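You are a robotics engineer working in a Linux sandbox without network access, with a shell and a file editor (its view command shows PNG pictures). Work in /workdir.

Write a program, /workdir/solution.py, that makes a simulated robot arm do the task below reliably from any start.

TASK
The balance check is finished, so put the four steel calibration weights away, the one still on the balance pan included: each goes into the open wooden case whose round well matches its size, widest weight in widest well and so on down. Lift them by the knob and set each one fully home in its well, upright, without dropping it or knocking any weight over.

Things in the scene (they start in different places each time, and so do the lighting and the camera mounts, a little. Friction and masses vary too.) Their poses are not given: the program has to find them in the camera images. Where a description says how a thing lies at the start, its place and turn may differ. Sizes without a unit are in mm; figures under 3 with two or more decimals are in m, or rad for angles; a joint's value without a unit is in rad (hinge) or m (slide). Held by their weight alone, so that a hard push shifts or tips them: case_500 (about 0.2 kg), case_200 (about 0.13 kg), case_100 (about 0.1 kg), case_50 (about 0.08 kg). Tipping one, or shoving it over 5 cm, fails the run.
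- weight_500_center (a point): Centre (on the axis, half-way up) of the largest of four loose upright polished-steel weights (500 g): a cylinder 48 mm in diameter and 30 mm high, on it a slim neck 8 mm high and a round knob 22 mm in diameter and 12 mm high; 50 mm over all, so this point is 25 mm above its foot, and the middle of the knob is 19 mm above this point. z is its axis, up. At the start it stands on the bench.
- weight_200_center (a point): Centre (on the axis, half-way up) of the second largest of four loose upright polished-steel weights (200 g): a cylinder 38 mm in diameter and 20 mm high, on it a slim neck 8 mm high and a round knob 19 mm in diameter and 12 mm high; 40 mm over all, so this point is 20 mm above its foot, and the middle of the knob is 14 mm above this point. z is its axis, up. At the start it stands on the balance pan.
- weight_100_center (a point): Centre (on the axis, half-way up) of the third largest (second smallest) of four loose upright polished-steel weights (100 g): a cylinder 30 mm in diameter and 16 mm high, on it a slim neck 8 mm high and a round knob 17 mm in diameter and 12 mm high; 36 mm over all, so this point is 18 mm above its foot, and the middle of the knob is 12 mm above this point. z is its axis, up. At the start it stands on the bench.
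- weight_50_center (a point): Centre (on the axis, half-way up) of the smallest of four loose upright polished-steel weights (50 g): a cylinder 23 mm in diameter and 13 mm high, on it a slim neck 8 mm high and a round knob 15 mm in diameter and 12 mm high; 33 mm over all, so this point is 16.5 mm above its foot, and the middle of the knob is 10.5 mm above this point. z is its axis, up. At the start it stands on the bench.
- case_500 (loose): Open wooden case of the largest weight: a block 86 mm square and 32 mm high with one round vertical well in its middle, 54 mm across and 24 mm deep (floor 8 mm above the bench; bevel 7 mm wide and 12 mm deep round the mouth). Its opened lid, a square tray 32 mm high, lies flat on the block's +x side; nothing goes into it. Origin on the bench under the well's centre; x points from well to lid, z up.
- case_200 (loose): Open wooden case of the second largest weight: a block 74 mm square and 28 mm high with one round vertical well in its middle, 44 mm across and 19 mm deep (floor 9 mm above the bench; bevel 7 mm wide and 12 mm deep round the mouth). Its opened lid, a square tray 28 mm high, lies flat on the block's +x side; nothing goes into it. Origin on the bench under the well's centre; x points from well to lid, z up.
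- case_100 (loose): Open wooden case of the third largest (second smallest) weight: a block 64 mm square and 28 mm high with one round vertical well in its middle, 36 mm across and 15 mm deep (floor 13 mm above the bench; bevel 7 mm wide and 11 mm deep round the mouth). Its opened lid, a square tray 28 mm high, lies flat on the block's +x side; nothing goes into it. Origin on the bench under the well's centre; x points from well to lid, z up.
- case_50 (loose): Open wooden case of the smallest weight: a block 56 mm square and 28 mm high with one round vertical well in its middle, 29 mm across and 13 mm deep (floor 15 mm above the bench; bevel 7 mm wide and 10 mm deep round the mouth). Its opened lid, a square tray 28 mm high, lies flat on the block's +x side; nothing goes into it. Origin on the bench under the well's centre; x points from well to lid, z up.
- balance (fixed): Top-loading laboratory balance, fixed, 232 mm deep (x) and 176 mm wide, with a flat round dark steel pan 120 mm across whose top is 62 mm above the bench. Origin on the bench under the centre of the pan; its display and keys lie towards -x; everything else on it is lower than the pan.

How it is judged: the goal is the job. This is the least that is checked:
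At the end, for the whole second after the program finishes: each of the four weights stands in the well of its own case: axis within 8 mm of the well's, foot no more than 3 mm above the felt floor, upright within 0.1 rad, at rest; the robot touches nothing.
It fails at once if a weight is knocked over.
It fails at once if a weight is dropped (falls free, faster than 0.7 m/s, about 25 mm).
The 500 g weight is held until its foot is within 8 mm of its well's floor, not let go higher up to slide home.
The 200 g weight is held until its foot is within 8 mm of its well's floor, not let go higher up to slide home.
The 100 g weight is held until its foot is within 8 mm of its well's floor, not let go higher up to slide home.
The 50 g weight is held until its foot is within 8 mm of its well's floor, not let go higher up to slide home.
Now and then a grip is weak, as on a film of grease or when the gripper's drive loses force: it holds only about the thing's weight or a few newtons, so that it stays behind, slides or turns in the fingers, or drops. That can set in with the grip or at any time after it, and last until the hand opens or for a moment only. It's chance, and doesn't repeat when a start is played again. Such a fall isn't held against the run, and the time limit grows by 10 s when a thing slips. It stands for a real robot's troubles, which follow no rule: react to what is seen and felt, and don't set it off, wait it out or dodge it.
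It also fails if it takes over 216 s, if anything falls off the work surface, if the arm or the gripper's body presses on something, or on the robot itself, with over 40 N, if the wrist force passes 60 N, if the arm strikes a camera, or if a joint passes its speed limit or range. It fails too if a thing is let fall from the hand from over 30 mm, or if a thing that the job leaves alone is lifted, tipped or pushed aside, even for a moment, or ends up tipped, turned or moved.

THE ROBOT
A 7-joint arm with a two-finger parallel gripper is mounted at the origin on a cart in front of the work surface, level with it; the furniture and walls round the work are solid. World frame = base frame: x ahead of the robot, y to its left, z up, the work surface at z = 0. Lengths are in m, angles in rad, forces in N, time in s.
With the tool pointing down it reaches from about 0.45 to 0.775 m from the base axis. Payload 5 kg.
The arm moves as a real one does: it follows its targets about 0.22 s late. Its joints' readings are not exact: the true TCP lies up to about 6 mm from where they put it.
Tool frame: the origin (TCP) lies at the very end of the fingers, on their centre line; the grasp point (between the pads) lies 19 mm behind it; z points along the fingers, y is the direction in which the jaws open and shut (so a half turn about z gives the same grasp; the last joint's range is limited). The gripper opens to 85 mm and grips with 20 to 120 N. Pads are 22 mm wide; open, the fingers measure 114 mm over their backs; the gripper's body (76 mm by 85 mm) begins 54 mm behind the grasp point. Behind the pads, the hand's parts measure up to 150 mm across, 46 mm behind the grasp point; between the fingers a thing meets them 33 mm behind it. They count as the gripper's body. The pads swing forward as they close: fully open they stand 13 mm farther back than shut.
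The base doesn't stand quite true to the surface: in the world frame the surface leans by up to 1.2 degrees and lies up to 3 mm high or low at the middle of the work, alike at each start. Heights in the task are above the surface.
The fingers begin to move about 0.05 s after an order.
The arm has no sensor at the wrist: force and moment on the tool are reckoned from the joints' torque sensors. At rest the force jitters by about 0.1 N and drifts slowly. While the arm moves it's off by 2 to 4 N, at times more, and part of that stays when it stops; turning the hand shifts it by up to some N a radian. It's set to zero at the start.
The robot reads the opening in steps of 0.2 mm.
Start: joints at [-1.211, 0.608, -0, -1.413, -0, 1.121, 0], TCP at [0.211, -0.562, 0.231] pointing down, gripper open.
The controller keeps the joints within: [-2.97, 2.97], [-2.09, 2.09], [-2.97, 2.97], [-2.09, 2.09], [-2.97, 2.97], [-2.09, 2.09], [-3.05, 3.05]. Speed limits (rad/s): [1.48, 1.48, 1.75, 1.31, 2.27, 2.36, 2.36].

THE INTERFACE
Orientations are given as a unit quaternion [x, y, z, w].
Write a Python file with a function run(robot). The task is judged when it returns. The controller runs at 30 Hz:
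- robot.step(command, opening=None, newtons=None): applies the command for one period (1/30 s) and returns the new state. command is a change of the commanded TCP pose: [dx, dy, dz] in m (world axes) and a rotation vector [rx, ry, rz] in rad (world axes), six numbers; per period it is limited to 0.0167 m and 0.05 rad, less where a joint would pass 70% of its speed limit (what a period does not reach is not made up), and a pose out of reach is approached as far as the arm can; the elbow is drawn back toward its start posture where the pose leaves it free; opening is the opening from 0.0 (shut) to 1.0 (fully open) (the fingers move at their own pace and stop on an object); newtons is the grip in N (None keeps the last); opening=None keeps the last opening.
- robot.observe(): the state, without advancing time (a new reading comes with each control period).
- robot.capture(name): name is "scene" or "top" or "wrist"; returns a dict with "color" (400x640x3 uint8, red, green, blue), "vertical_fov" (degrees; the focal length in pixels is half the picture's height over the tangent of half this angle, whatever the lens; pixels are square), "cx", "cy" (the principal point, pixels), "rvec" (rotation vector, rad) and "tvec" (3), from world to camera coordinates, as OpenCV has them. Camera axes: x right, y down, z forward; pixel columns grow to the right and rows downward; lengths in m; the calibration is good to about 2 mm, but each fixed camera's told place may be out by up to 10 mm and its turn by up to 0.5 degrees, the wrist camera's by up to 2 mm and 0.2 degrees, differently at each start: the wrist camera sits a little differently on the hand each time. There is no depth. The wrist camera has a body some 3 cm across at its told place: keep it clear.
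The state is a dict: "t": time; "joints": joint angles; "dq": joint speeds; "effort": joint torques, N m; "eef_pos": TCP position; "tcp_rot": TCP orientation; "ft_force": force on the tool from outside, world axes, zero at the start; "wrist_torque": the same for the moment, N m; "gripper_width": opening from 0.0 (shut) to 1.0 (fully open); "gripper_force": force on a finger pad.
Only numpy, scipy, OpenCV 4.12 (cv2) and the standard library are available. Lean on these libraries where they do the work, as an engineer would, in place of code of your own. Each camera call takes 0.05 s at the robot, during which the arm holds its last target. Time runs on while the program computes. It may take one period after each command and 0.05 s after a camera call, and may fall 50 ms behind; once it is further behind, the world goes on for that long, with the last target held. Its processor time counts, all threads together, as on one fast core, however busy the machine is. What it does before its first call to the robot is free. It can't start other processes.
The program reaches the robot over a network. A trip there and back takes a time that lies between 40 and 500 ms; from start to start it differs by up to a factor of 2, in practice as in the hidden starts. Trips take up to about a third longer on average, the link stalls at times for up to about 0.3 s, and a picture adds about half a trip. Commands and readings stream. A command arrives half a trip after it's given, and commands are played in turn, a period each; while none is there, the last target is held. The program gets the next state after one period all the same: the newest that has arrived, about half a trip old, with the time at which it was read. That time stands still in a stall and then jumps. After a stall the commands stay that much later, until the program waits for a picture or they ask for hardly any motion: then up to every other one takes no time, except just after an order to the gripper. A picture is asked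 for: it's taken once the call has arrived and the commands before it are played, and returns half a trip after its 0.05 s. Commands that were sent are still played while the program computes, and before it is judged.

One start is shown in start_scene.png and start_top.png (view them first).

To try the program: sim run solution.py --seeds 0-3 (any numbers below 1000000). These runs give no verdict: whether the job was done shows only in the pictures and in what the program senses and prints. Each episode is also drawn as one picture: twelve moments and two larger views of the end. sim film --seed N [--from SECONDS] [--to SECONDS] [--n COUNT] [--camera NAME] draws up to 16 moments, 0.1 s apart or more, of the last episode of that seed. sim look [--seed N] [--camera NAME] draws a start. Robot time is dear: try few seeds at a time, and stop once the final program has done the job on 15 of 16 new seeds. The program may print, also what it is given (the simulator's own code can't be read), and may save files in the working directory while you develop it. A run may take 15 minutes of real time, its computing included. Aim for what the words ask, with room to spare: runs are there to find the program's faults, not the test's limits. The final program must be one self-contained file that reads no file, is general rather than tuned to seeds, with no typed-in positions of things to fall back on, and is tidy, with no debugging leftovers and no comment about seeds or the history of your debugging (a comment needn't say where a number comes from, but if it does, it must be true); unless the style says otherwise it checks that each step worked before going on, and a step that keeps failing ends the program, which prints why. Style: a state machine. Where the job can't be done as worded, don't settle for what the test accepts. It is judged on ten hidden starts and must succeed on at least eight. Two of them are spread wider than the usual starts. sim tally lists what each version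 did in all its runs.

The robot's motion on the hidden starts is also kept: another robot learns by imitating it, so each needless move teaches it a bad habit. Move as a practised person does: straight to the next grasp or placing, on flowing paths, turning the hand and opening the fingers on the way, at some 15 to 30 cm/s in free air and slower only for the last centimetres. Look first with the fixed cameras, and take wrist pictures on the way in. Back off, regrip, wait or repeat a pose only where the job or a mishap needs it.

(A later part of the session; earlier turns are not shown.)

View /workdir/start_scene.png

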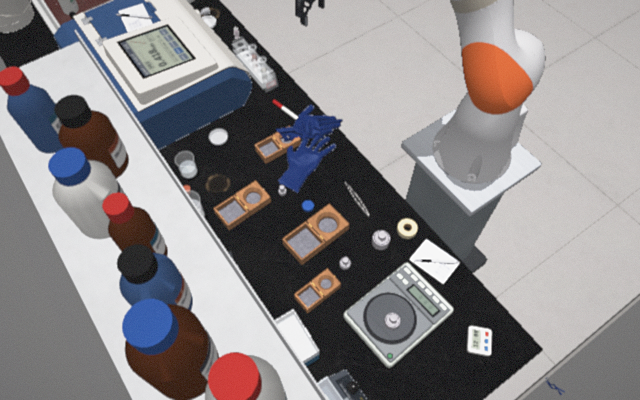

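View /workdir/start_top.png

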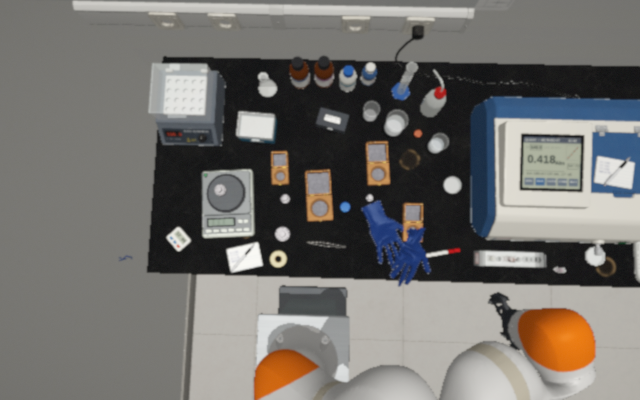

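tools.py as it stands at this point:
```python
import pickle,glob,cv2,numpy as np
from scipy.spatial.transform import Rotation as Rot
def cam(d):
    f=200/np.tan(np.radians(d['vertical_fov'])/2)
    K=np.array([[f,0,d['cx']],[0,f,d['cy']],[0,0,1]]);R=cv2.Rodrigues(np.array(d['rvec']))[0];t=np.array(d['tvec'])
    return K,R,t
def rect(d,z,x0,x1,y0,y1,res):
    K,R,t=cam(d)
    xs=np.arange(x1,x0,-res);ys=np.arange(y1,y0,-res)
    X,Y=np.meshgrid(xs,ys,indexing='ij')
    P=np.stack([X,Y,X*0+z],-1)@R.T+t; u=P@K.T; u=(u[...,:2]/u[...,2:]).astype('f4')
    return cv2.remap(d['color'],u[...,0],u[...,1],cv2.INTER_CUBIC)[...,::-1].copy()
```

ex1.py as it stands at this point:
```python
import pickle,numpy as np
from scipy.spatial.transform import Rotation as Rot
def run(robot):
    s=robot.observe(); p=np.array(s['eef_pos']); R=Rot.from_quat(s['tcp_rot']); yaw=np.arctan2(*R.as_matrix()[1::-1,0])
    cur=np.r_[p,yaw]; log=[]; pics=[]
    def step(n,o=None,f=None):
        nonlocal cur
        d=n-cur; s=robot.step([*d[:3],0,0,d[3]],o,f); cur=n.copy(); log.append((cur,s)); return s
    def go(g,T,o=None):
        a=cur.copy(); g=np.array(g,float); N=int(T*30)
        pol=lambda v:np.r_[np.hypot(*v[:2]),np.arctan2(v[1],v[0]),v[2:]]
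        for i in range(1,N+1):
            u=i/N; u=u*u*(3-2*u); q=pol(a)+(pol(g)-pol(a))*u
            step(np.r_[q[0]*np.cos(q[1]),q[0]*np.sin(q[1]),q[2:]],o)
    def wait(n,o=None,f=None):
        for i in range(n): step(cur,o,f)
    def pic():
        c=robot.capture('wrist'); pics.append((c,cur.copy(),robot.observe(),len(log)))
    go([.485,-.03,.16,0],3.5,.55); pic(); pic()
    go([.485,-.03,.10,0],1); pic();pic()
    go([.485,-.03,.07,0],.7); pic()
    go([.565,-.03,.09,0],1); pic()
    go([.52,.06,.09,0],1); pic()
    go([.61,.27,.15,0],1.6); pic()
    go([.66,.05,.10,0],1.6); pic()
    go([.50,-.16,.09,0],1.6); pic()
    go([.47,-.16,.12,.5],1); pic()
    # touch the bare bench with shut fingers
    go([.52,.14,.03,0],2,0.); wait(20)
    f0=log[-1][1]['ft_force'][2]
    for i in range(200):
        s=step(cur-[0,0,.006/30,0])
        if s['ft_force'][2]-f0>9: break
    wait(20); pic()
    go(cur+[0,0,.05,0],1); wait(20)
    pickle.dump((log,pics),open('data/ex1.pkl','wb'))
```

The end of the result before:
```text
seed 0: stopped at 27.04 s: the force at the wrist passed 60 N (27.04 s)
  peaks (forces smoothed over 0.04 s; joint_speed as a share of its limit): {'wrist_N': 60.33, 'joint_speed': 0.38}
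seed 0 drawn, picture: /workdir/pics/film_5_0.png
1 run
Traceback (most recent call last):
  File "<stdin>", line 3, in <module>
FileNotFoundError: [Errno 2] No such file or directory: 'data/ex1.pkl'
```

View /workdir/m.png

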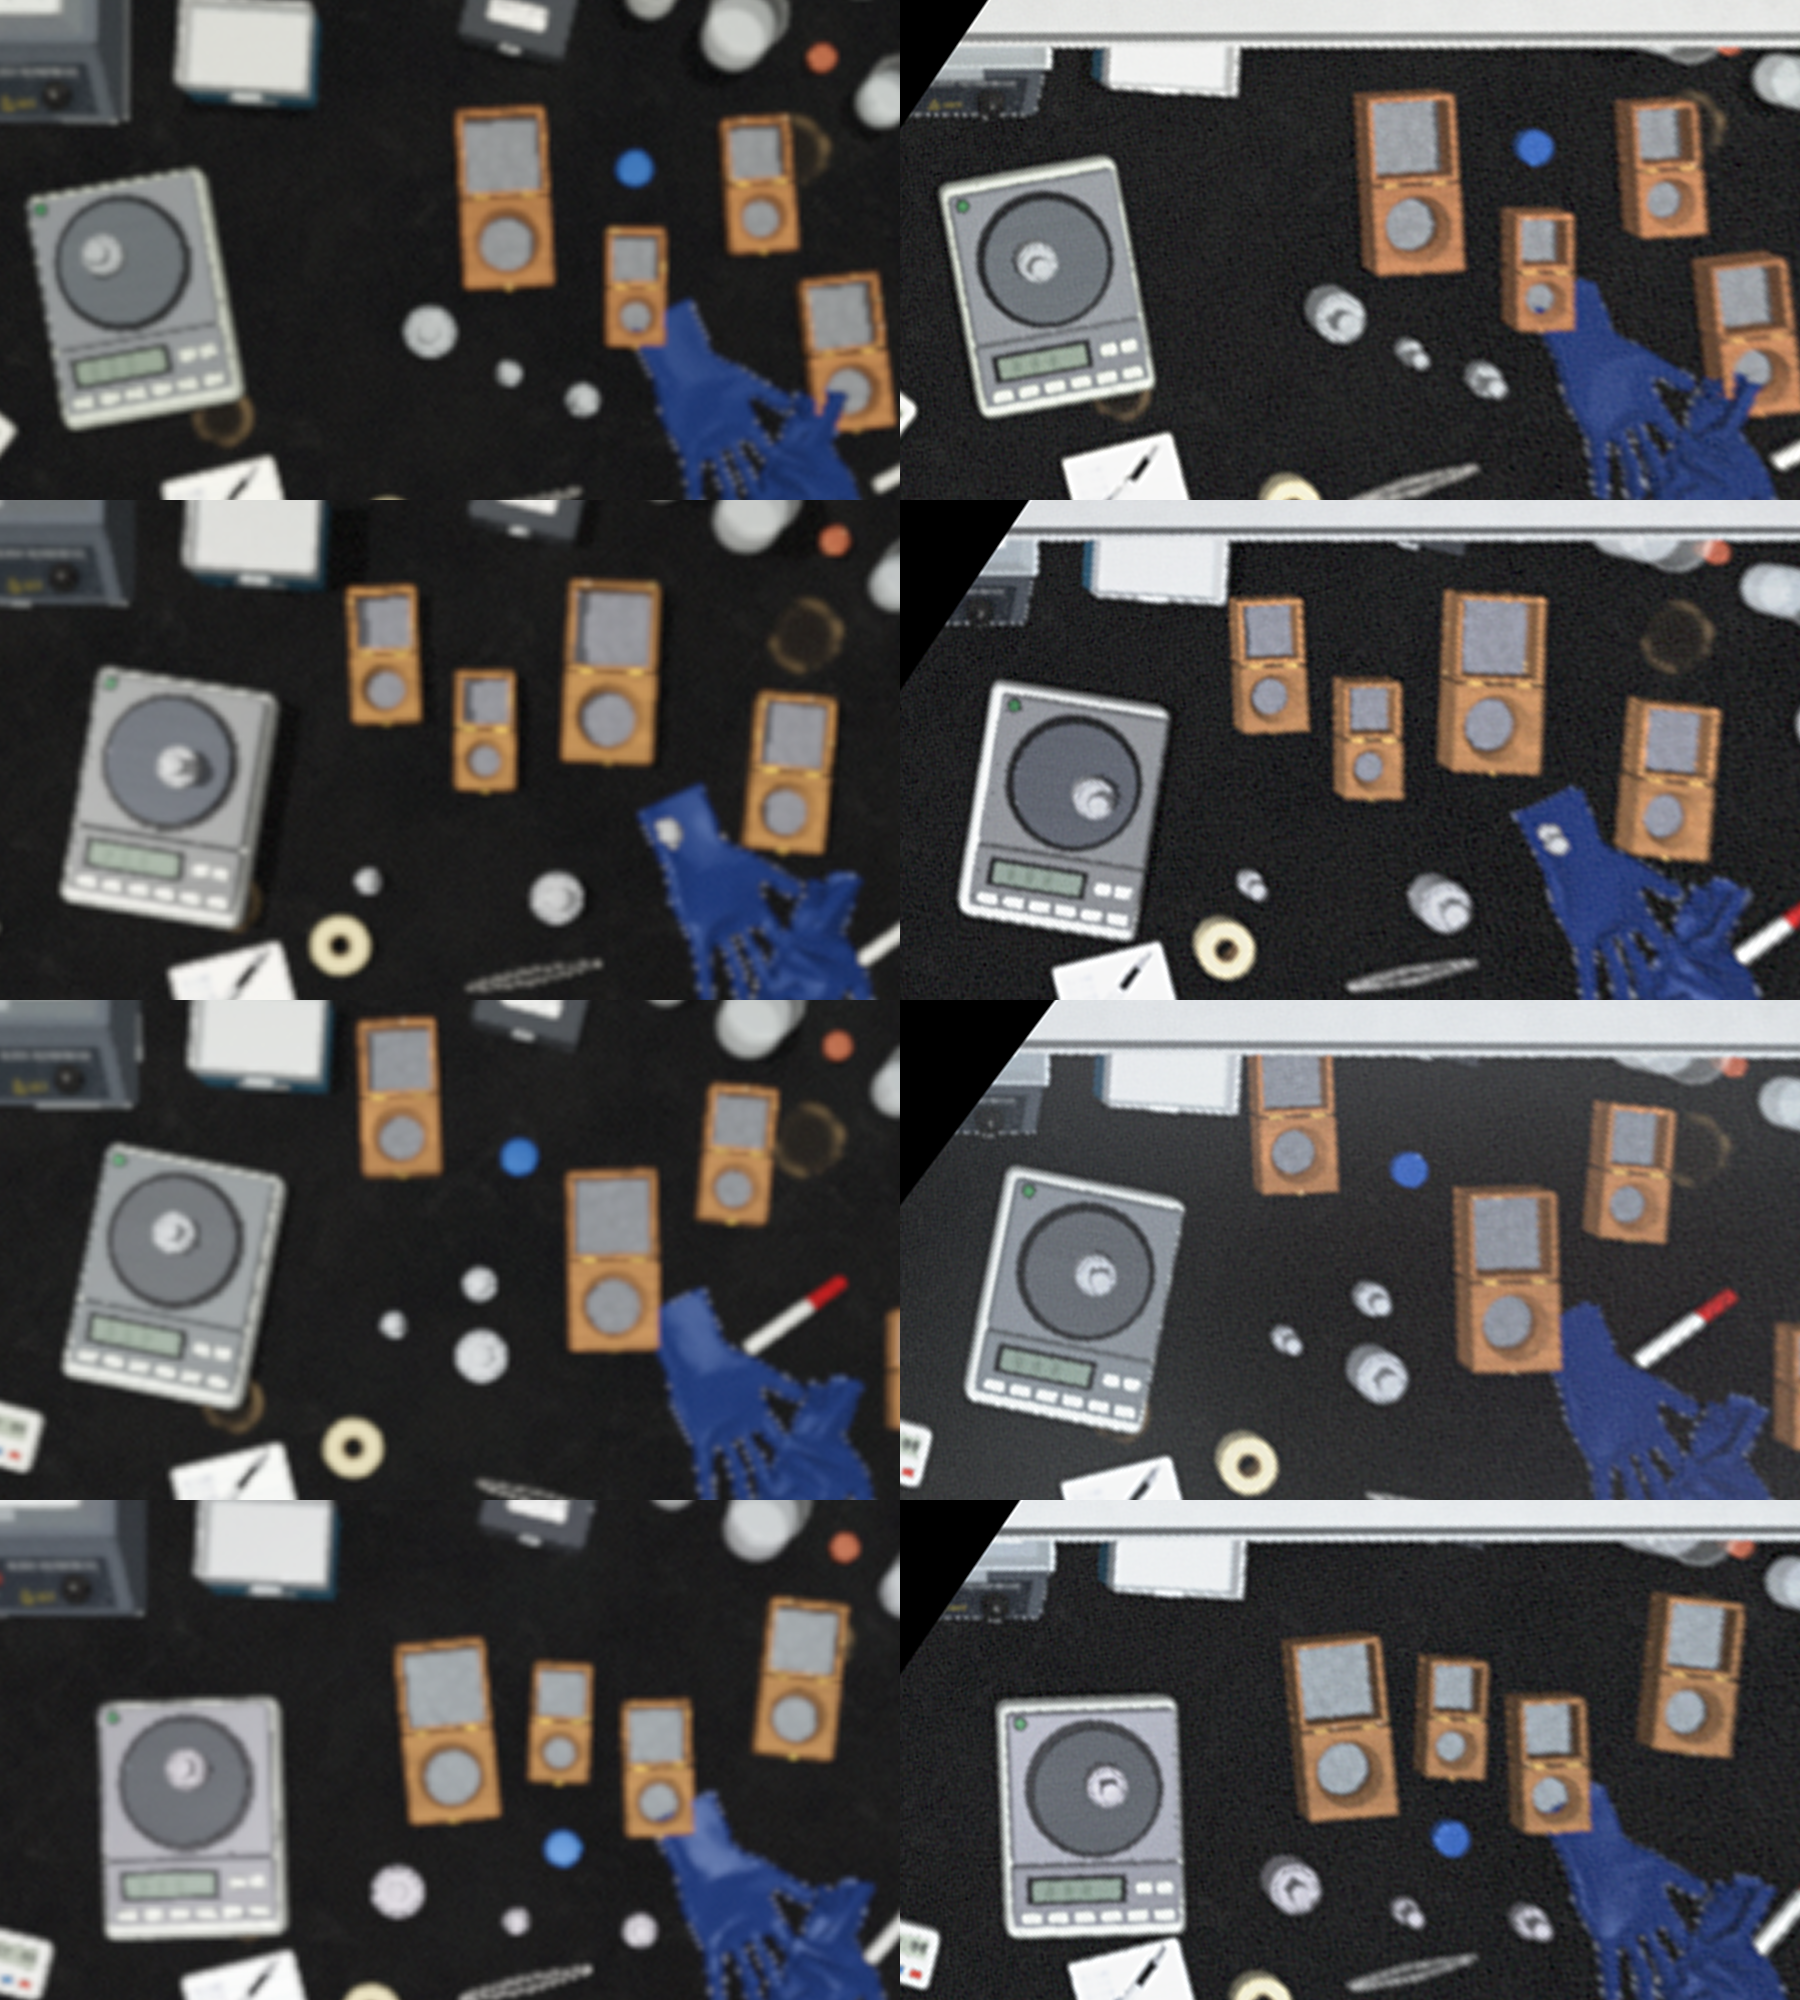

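```bash
cd /workdir; python3 - <<'E'
s=open('ex1.py').read()
s=s[:s.index("    # touch")]+'''    save=lambda:pickle.dump((log,pics),open('data/ex1.pkl','wb'))
    go([.52,.14,.012,0],2,0.); wait(15); pic(); save()
    f0=log[-1][1]['ft_force'][2]
    for i in range(400):
        s=step(cur-[0,0,.002/30,0])
        if s['ft_force'][2]-f0>7: break
    wait(20)
    go(cur+[0,0,.05,0],1); wait(15); save()
'''
open('ex1.py','w').write(s)
E
sim run ex1.py --seeds 0; python3 - <<'E'
from tools import *
np.set_printoptions(precision=4,suppress=True,linewidth=200)
log,pics=pickle.load(open('data/ex1.pkl','rb'))
im=[p[0]['color'][...,::-1] for p in pics]
cv2.imwrite('m.png',np.vstack([np.hstack(im[i:i+3]) for i in range(0,12,3)]))
for c,cur,s,n in pics:
    K,R,t=cam(c); C=-R.T@t; print(n,cur,s['t'],s['eef_pos'],C-Rot.from_quat(s['tcp_rot']).apply([0.0809,0.0194,-0.1428]))
for i,(c,s) in enumerate(log):
    if i%8==0 or len(log)-85<i<len(log)-35: print(i,round(s['t'],2),c[:3],((s['eef_pos']-c[:3])*1000).round(2),s['ft_force'].round(1),round(s['gripper_width']*85,1),round(s['gripper_force'],1))
E
```

View /workdir/m.png

```text
seed 0: ran (31.57 s)
  peaks (forces smoothed over 0.04 s; joint_speed as a share of its limit): {'wrist_N': 49.75, 'joint_speed': 0.38}
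seed 0 drawn, picture: /workdir/pics/film_6_0.png
1 run
105 [ 0.485 -0.03   0.16   0.   ] 3.8917 [ 0.4852 -0.0313  0.1601] [ 0.4857 -0.0389  0.1609]
105 [ 0.485 -0.03   0.16   0.   ] 4.4083 [ 0.485 -0.03   0.16 ] [ 0.485 -0.03   0.16 ]
135 [ 0.485 -0.03   0.1    0.   ] 5.9583 [ 0.4849 -0.0299  0.1015] [ 0.485  -0.0299  0.1081]
135 [ 0.485 -0.03   0.1    0.   ] 6.4917 [ 0.485 -0.03   0.1  ] [ 0.485  -0.0299  0.1   ]
156 [ 0.485 -0.03   0.07   0.   ] 7.7333 [ 0.485  -0.03    0.0714] [ 0.485  -0.0299  0.0772]
186 [ 0.565 -0.03   0.09   0.   ] 9.2833 [ 0.5631 -0.03    0.0895] [ 0.5542 -0.0301  0.0872]
216 [0.52 0.06 0.09 0.  ] 10.8333 [0.5212 0.0581 0.09  ] [0.5271 0.0486 0.0899]
264 [0.61 0.27 0.15 0.  ] 12.975 [0.6094 0.2674 0.1493] [0.6069 0.2556 0.1463]
312 [0.66 0.05 0.1  0.  ] 15.125 [0.6598 0.0524 0.1005] [0.6591 0.0636 0.1029]
360 [ 0.5  -0.16  0.09  0.  ] 17.275 [ 0.502  -0.1585  0.0901] [ 0.5116 -0.1507  0.0905]
390 [ 0.47 -0.16  0.12  0.5 ] 18.8167 [ 0.4707 -0.16    0.1192] [ 0.4751 -0.1646  0.1158]
465 [0.52  0.14  0.012 0.   ] 21.8667 [0.52  0.14  0.012] [0.52   0.1399 0.012 ]
0 0.0 [ 0.2114 -0.5615  0.2313] [-0.16 -0.09  0.02] [0. 0. 0.] 84.9 0.0
8 0.13 [ 0.2237 -0.5542  0.2298] [-12.49  -7.38   1.46] [-0.1 -0.1  0.1] 84.9 0.0
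16 0.41 [ 0.2524 -0.5355  0.2263] [-40.05 -25.42   4.86] [-0.9 -0.8  0.4] 59.9 0.0
24 0.68 [ 0.2922 -0.5053  0.2211] [-67.24 -48.11   8.53] [-1.7 -1.1 -0.5] 46.8 0.0
32 0.94 [ 0.3373 -0.4636  0.2146] [-85.2  -72.13  11.72] [-1.6 -1.4 -0.2] 46.8 0.0
40 1.21 [ 0.3821 -0.4113  0.2072] [-91.12 -94.97  14.04] [-1.4 -0.3 -0.5] 46.8 0.0
48 1.48 [ 0.4218 -0.3508  0.1992] [ -86.22 -114.47   15.62] [-2.6 -0.4 -0.6] 46.8 0.0
56 1.74 [ 0.4531 -0.2857  0.1911] [ -72.8  -128.02   16.39] [-1.8 -0.3 -1.2] 46.8 0.0
64 2.01 [ 0.4743 -0.2204  0.1832] [ -54.17 -133.51   16.39] [-3.5 -0.1 -1.2] 46.8 0.0
72 2.27 [ 0.4858 -0.1593  0.1758] [ -34.99 -132.     15.89] [-5.6 -0.9 -0.4] 46.8 0.0
80 2.54 [ 0.4896 -0.1066  0.1695] [ -16.28 -117.54   14.1 ] [-4.8 -1.7 -0.7] 46.8 0.0
88 2.81 [ 0.4887 -0.0657  0.1645] [ -3.33 -97.36  11.81] [-5.2 -2.2 -1. ] 46.8 0.0
96 3.08 [ 0.4862 -0.0394  0.1612] [  3.31 -70.78   8.69] [-3.3 -1.6 -1.2] 46.8 0.0
104 3.34 [ 0.485 -0.03   0.16 ] [  3.85 -38.89   4.83] [-5.8 -2.5 -0.3] 46.8 0.0
112 4.68 [ 0.485  -0.03    0.1495] [ 0.01  0.03 10.54] [-6.7 -3.  -0.8] 46.8 0.0
120 4.95 [ 0.485 -0.03   0.127] [ 0.01  0.02 32.27] [-6.6 -2.5 -0.5] 46.8 0.0
128 5.22 [ 0.485  -0.03    0.1062] [ 0.1   0.01 42.17] [-7.1 -2.7  1.4] 46.8 0.0
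136 6.57 [ 0.485  -0.03    0.0992] [-0.02  0.04  0.77] [-5.6 -2.  -0.2] 46.8 0.0
144 6.83 [ 0.485  -0.03    0.0861] [ 0.01  0.03 13.94] [-5.5 -1.9  0. ] 46.8 0.0
152 7.1 [ 0.485  -0.03    0.0717] [ 0.03  0.03 26.34] [-6.  -1.6  0.4] 46.8 0.0
160 7.89 [ 0.4909 -0.03    0.0715] [-5.94  0.08 -1.16] [-4.1 -1.3 -0.3] 46.8 0.0
168 8.16 [ 0.517  -0.0302  0.078 ] [-32.03   0.19  -7.98] [-4.2 -1.3 -0.2] 46.8 0.0
176 8.43 [ 0.5477 -0.0301  0.0857] [-54.97   0.05 -13.76] [-6.9 -2.  -0.9] 46.8 0.0
184 8.7 [ 0.5647 -0.03    0.0899] [-47.32  -0.2  -11.95] [-7.2 -1.9 -0.7] 46.8 0.0
192 9.52 [ 0.5597 -0.0167  0.09  ] [  5.06 -13.25  -0.07] [-7.5 -2.7 -0.5] 46.8 0.0
200 9.78 [0.5444 0.0168 0.09  ] [ 20.36 -46.36  -0.05] [-7.2 -3.7 -0.4] 46.8 0.0
208 10.05 [0.5271 0.0485 0.09  ] [ 32.13 -64.12  -0.04] [-6.3 -4.   0.1] 46.8 0.0
216 10.87 [0.5202 0.0602 0.0901] [ 0.76 -1.67 -0.07] [-5.6 -2.5  0.7] 46.8 0.0
224 11.13 [0.5312 0.0763 0.0955] [-11.19 -16.45  -5.55] [-5.4 -2.9  0.1] 46.8 0.0
232 11.4 [0.5533 0.1131 0.1072] [-32.25 -51.66 -16.75] [-6.7 -3.2 -0.3] 46.8 0.0
240 11.67 [0.5772 0.163  0.1219] [-45.34 -85.89 -26.08] [-7.1 -3.3 -0.9] 46.8 0.0
248 11.93 [0.5961 0.2154 0.1361] [ -43.1  -103.23  -29.25] [-4.7 -3.  -1.2] 46.8 0.0
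256 12.2 [0.607  0.2561 0.1465] [-30.56 -95.62 -25.51] [-6.1 -2.8 -1.3] 46.8 0.0
264 13.01 [0.6101 0.2697 0.1499] [-0.53 -1.63 -0.45] [-4.9 -3.  -0.3] 46.8 0.0
272 13.28 [0.6178 0.2505 0.1454] [-7.8  19.37  4.58] [-5.2 -3.4 -0.6] 46.8 0.0
280 13.54 [0.6321 0.2085 0.1356] [-21.47  59.96  13.98] [-5.9 -1.5 -0.1] 46.8 0.0
288 13.82 [0.646  0.155  0.1234] [-27.58  93.75  21.49] [-5.8 -0.8 -0.2] 46.8 0.0
296 14.07 [0.6552 0.1022 0.1116] [-23.87 108.98  24.61] [-6.9  0.2 -0.1] 46.8 0.0
304 14.34 [0.6592 0.063  0.1029] [-14.05  96.    21.44] [-6.5 -1.2 -0.4] 46.8 0.0
312 15.16 [0.6598 0.0497 0.1   ] [0.03 2.12 0.41] [-6.7 -1.7 -0.3] 46.8 0.0
320 15.43 [0.6487 0.026  0.0991] [11.23 24.17  0.94] [-6.4 -1.6  0.1] 46.8 0.0
328 15.68 [ 0.6222 -0.0219  0.0971] [36.92 70.03  2.78] [-5.  -0.4 -0.3] 46.8 0.0
336 15.95 [ 0.5843 -0.0758  0.0947] [ 64.5  101.95   4.35] [-5.4  0.9 -0.6] 46.8 0.0
344 16.22 [ 0.5433 -0.1217  0.0923] [ 80.75 102.6    4.9 ] [-5.3 -0.6 -0.1] 46.8 0.0
352 16.49 [ 0.511  -0.1511  0.0906] [75.45 77.71  4.21] [-4.4 -0.9 -1.3] 46.8 0.0
360 17.3 [ 0.4999 -0.16    0.0901] [ 1.71  1.21 -0.01] [-5.3 -1.9 -0.4] 46.8 0.0
368 17.57 [ 0.4935 -0.1601  0.0965] [ 6.63  0.21 -6.47] [-5.3 -2.6 -0.8] 46.8 0.0
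376 17.84 [ 0.482  -0.1601  0.108 ] [ 17.39   0.14 -17.44] [-5.3 -2.  -1.2] 46.8 0.0
384 18.11 [ 0.4722 -0.16    0.1178] [ 21.09   0.01 -21.15] [-4.6 -2.7 -1.1] 46.8 0.0
392 18.92 [ 0.471  -0.1581  0.1192] [-0.64 -1.93  0.48] [-5.8 -4.9 -1.5] 46.8 0.0
400 19.18 [ 0.4813 -0.1362  0.1104] [-11.26 -23.78   9.53] [-5.6 -4.9 -1.6] 46.8 0.0
408 19.45 [ 0.4976 -0.0946  0.0944] [-25.87 -62.08  24.25] [-6.9 -6.2 -0.7] 9.9 0.0
416 19.72 [ 0.5128 -0.0394  0.0741] [-31.29 -96.37  36.22] [-7.1 -5.6  1.1] 0.0 0.0
424 19.98 [0.5223 0.0212 0.0526] [ -25.09 -116.88   42.11] [-6.9 -5.4  1.1] 0.0 0.0
432 20.25 [0.5245 0.0779 0.0331] [ -12.16 -119.78   41.89] [-6.7 -4.8 -0.9] 0.0 0.0
440 20.52 [0.5222 0.1207 0.0186] [  -0.21 -102.75   35.29] [-5.5 -4.2 -0.4] 0.0 0.0
448 20.78 [0.52   0.1397 0.0121] [  4.61 -65.59  22.44] [-6.4 -2.5  0.2] 0.0 0.0
456 21.05 [0.52  0.14  0.012] [  2.53 -23.17   7.89] [-6.6 -2.6 -0.5] 0.0 0.0
464 21.32 [0.52  0.14  0.012] [ 0.38 -3.22  1.12] [-6.7 -1.5  0.3] 0.0 0.0
472 22.13 [0.52   0.14   0.0115] [-0.03  0.02  0.53] [-6.1 -1.9  0.3] 0.0 0.0
480 22.4 [0.52   0.14   0.0109] [-0.01  0.04  0.96] [-6.1 -1.8  0.4] 0.0 0.0
488 22.66 [0.52   0.14   0.0104] [-0.03  0.06  1.08] [-6.1 -1.8  0.5] 0.0 0.0
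496 22.93 [0.52   0.14   0.0099] [0.   0.02 1.09] [-6.  -1.4  0.4] 0.0 0.0
504 23.2 [0.52   0.14   0.0093] [-0.01  0.01  1.09] [-6.1 -1.6  0.6] 0.0 0.0
512 23.46 [0.52   0.14   0.0088] [-0.04  0.02  1.1 ] [-6.  -1.4  0.8] 0.0 0.0
520 23.73 [0.52   0.14   0.0083] [-0.02  0.04  1.09] [-6.2 -1.7  0.6] 0.0 0.0
528 23.98 [0.52   0.14   0.0077] [-0.    0.03  1.12] [-6.2 -1.6  0.7] 0.0 0.0
536 24.27 [0.52   0.14   0.0072] [0.01 0.   1.09] [-5.9 -1.6  0.6] 0.0 0.0
544 24.53 [0.52   0.14   0.0067] [0.01 0.02 1.11] [-6.  -1.7  0.7] 0.0 0.0
552 24.8 [0.52   0.14   0.0061] [-0.01  0.03  1.1 ] [-6.1 -1.2  0.8] 0.0 0.0
560 25.07 [0.52   0.14   0.0056] [0.01 0.04 1.1 ] [-6.2 -1.5  0.8] 0.0 0.0
568 25.33 [0.52   0.14   0.0051] [-0.01  0.05  1.1 ] [-6.3 -1.4  0.6] 0.0 0.0
576 25.59 [0.52   0.14   0.0045] [-0.   -0.    1.11] [-6.1 -1.5  1. ] 0.0 0.0
584 25.87 [0.52  0.14  0.004] [0.   0.02 1.08] [-6.3 -1.5  1.1] 0.0 0.0
592 26.13 [0.52   0.14   0.0035] [-0.   -0.01  1.09] [-6.2 -1.6  1.2] 0.0 0.0
600 26.4 [0.52   0.14   0.0029] [0.02 0.   1.09] [-6.4 -1.7  1.2] 0.0 0.0
608 26.67 [0.52   0.14   0.0024] [-0.03  0.01  1.08] [-6.4 -1.9  1.1] 0.0 0.0
616 26.92 [0.52   0.14   0.0019] [-0.02  0.01  1.12] [-6.5 -2.2  1. ] 0.0 0.0
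623 27.16 [0.52   0.14   0.0014] [-0.    0.    1.12] [-6.3 -2.1  0.9] 0.0 0.0
624 27.2 [0.52   0.14   0.0013] [-0.05  0.02  1.07] [-6.4 -2.1  1. ] 0.0 0.0
625 27.23 [0.52   0.14   0.0013] [-0.03  0.    1.09] [-6.3 -1.9  0.8] 0.0 0.0
626 27.27 [0.52   0.14   0.0012] [-0.02 -0.01  1.11] [-6.3 -1.9  0.9] 0.0 0.0
627 27.3 [0.52   0.14   0.0011] [ 0.01 -0.03  1.18] [-6.2 -2.   0.8] 0.0 0.0
628 27.33 [0.52   0.14   0.0011] [-0.06  0.    1.2 ] [-6.2 -2.   0.8] 0.0 0.0
629 27.37 [0.52  0.14  0.001] [-0.02 -0.    1.24] [-6.1 -2.1  0.9] 0.0 0.0
630 27.39 [0.52   0.14   0.0009] [-0.03  0.01  1.28] [-6.2 -2.   0.8] 0.0 0.0
631 27.43 [0.52   0.14   0.0009] [-0.05  0.01  1.29] [-6.1 -2.   1. ] 0.0 0.0
632 27.47 [0.52   0.14   0.0008] [0.02 0.01 1.32] [-6.2 -2.   1. ] 0.0 0.0
633 27.5 [0.52   0.14   0.0007] [-0.01 -0.01  1.28] [-6.1 -1.9  0.9] 0.0 0.0
634 27.53 [0.52   0.14   0.0007] [-0.03  0.01  1.25] [-6.2 -1.9  1.1] 0.0 0.0
635 27.57 [0.52   0.14   0.0006] [-0.01  0.02  1.24] [-6.2 -2.   1.1] 0.0 0.0
636 27.6 [0.52   0.14   0.0005] [-0.03  0.03  1.2 ] [-6.2 -1.9  0.9] 0.0 0.0
637 27.63 [0.52   0.14   0.0005] [-0.03  0.01  1.17] [-6.3 -1.8  0.9] 0.0 0.0
638 27.67 [0.52   0.14   0.0004] [-0.05  0.04  1.13] [-6.4 -1.9  0.9] 0.0 0.0
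639 27.69 [0.52   0.14   0.0003] [-0.01  0.03  1.17] [-6.2 -1.9  0.8] 0.0 0.0
640 27.73 [0.52   0.14   0.0003] [-0.    0.02  1.15] [-7.5 -2.1  6.7] 0.0 2.9
641 27.75 [0.52   0.14   0.0002] [0.01 0.   1.22] [-7.9 -2.3  8.2] 0.0 3.6
642 27.8 [0.52   0.14   0.0002] [-0.   -0.01  1.15] [-9.  -2.6 12.4] 0.0 5.7
643 27.83 [0.52   0.14   0.0002] [-0.01  0.02  1.14] [-9.8 -2.8 14.9] 0.0 7.1
644 27.87 [0.52   0.14   0.0002] [0.   0.01 1.11] [-10.3  -3.1  17.7] 0.0 8.4
645 27.89 [0.52   0.14   0.0002] [ 0.03 -0.    1.12] [-10.8  -3.3  19.6] 0.0 9.3
646 27.93 [0.52   0.14   0.0002] [ 0.03 -0.04  1.08] [-11.7  -3.6  22.8] 0.0 10.9
647 27.96 [0.52   0.14   0.0002] [ 0.02 -0.03  1.06] [-12.1  -3.8  24.4] 0.0 11.8
648 28.0 [0.52   0.14   0.0002] [ 0.07 -0.02  1.08] [-12.8  -4.   27.8] 0.0 13.4
649 28.03 [0.52   0.14   0.0002] [0.05 0.   1.04] [-13.5  -4.1  30.5] 0.0 14.6
650 28.07 [0.52   0.14   0.0002] [0.07 0.01 1.03] [-14.   -4.4  32.7] 0.0 15.9
651 28.1 [0.52   0.14   0.0002] [0.05 0.   1.  ] [-14.6  -4.5  35.3] 0.0 17.2
652 28.12 [0.52   0.14   0.0002] [0.04 0.01 0.96] [-15.1  -4.4  37.2] 0.0 18.1
653 28.17 [0.52   0.14   0.0002] [ 0.07 -0.02  0.96] [-15.9  -4.7  40.5] 0.0 19.7
654 28.2 [0.52   0.14   0.0002] [ 0.06 -0.01  0.94] [-16.5  -4.9  42.4] 0.0 20.7
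655 28.23 [0.52   0.14   0.0002] [0.07 0.07 0.93] [-16.9  -5.1  44. ] 0.0 21.6
656 28.27 [0.52   0.14   0.0002] [0.07 0.04 0.92] [-17.3  -5.   45.2] 0.0 22.2
657 28.3 [0.52   0.14   0.0002] [0.09 0.02 0.92] [-17.6  -5.1  46.3] 0.0 22.7
658 28.33 [0.52   0.14   0.0002] [0.06 0.02 0.9 ] [-17.7  -5.2  47. ] 0.0 23.0
659 28.37 [0.52   0.14   0.0002] [0.06 0.02 0.89] [-18.   -5.3  47.5] 0.0 23.3
660 28.4 [0.52   0.14   0.0002] [0.08 0.01 0.9 ] [-18.   -5.2  47.9] 0.0 23.5
661 28.43 [0.52   0.14   0.0002] [0.09 0.02 0.91] [-18.1  -5.2  48.2] 0.0 23.6
662 28.47 [0.52   0.14   0.0004] [0.07 0.02 0.73] [-18.1  -5.3  48.5] 0.0 23.7
663 28.49 [0.52   0.14   0.0008] [0.09 0.01 0.26] [-18.1  -5.4  48.6] 0.0 23.8
664 28.53 [0.52   0.14   0.0016] [ 0.07  0.01 -0.52] [-18.1  -5.2  48.8] 0.0 23.9
665 28.57 [0.52   0.14   0.0026] [ 0.06  0.01 -1.56] [-18.2  -5.4  48.9] 0.0 23.9
666 28.6 [0.52   0.14   0.0039] [ 0.07  0.04 -2.8 ] [-18.2  -5.3  48.9] 0.0 24.0
667 28.63 [0.52   0.14   0.0054] [ 0.09  0.02 -4.31] [-18.2  -5.4  49.1] 0.0 24.0
668 28.67 [0.52   0.14   0.0071] [ 0.08  0.04 -6.  ] [-18.2  -5.3  48.8] 0.0 24.0
669 28.7 [0.52  0.14  0.009] [ 0.11  0.02 -7.87] [-18.3  -5.4  49. ] 0.0 24.0
670 28.73 [0.52  0.14  0.011] [ 0.09  0.   -9.93] [-18.3  -5.3  49.1] 0.0 24.0
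671 28.76 [0.52   0.14   0.0132] [  0.09   0.02 -12.07] [-18.3  -5.3  49.1] 0.0 24.0
672 28.8 [0.52   0.14   0.0154] [  0.09   0.05 -14.34] [-18.2  -5.3  49. ] 0.0 24.0
680 29.07 [0.52  0.14  0.035] [ -0.05   0.02 -32.38] [-6.3 -2.1 -0.5] 0.0 0.0
688 29.33 [0.52   0.14   0.0488] [ -0.02   0.03 -33.43] [-6.1 -2.3 -1.6] 0.0 0.0
696 29.6 [0.52   0.14   0.0502] [  0.05   0.04 -16.47] [-6.9 -2.1 -2.4] 0.0 0.0
704 29.86 [0.52   0.14   0.0502] [ 0.07  0.06 -3.45] [-5.9 -1.3 -1.7] 0.0 0.0
```

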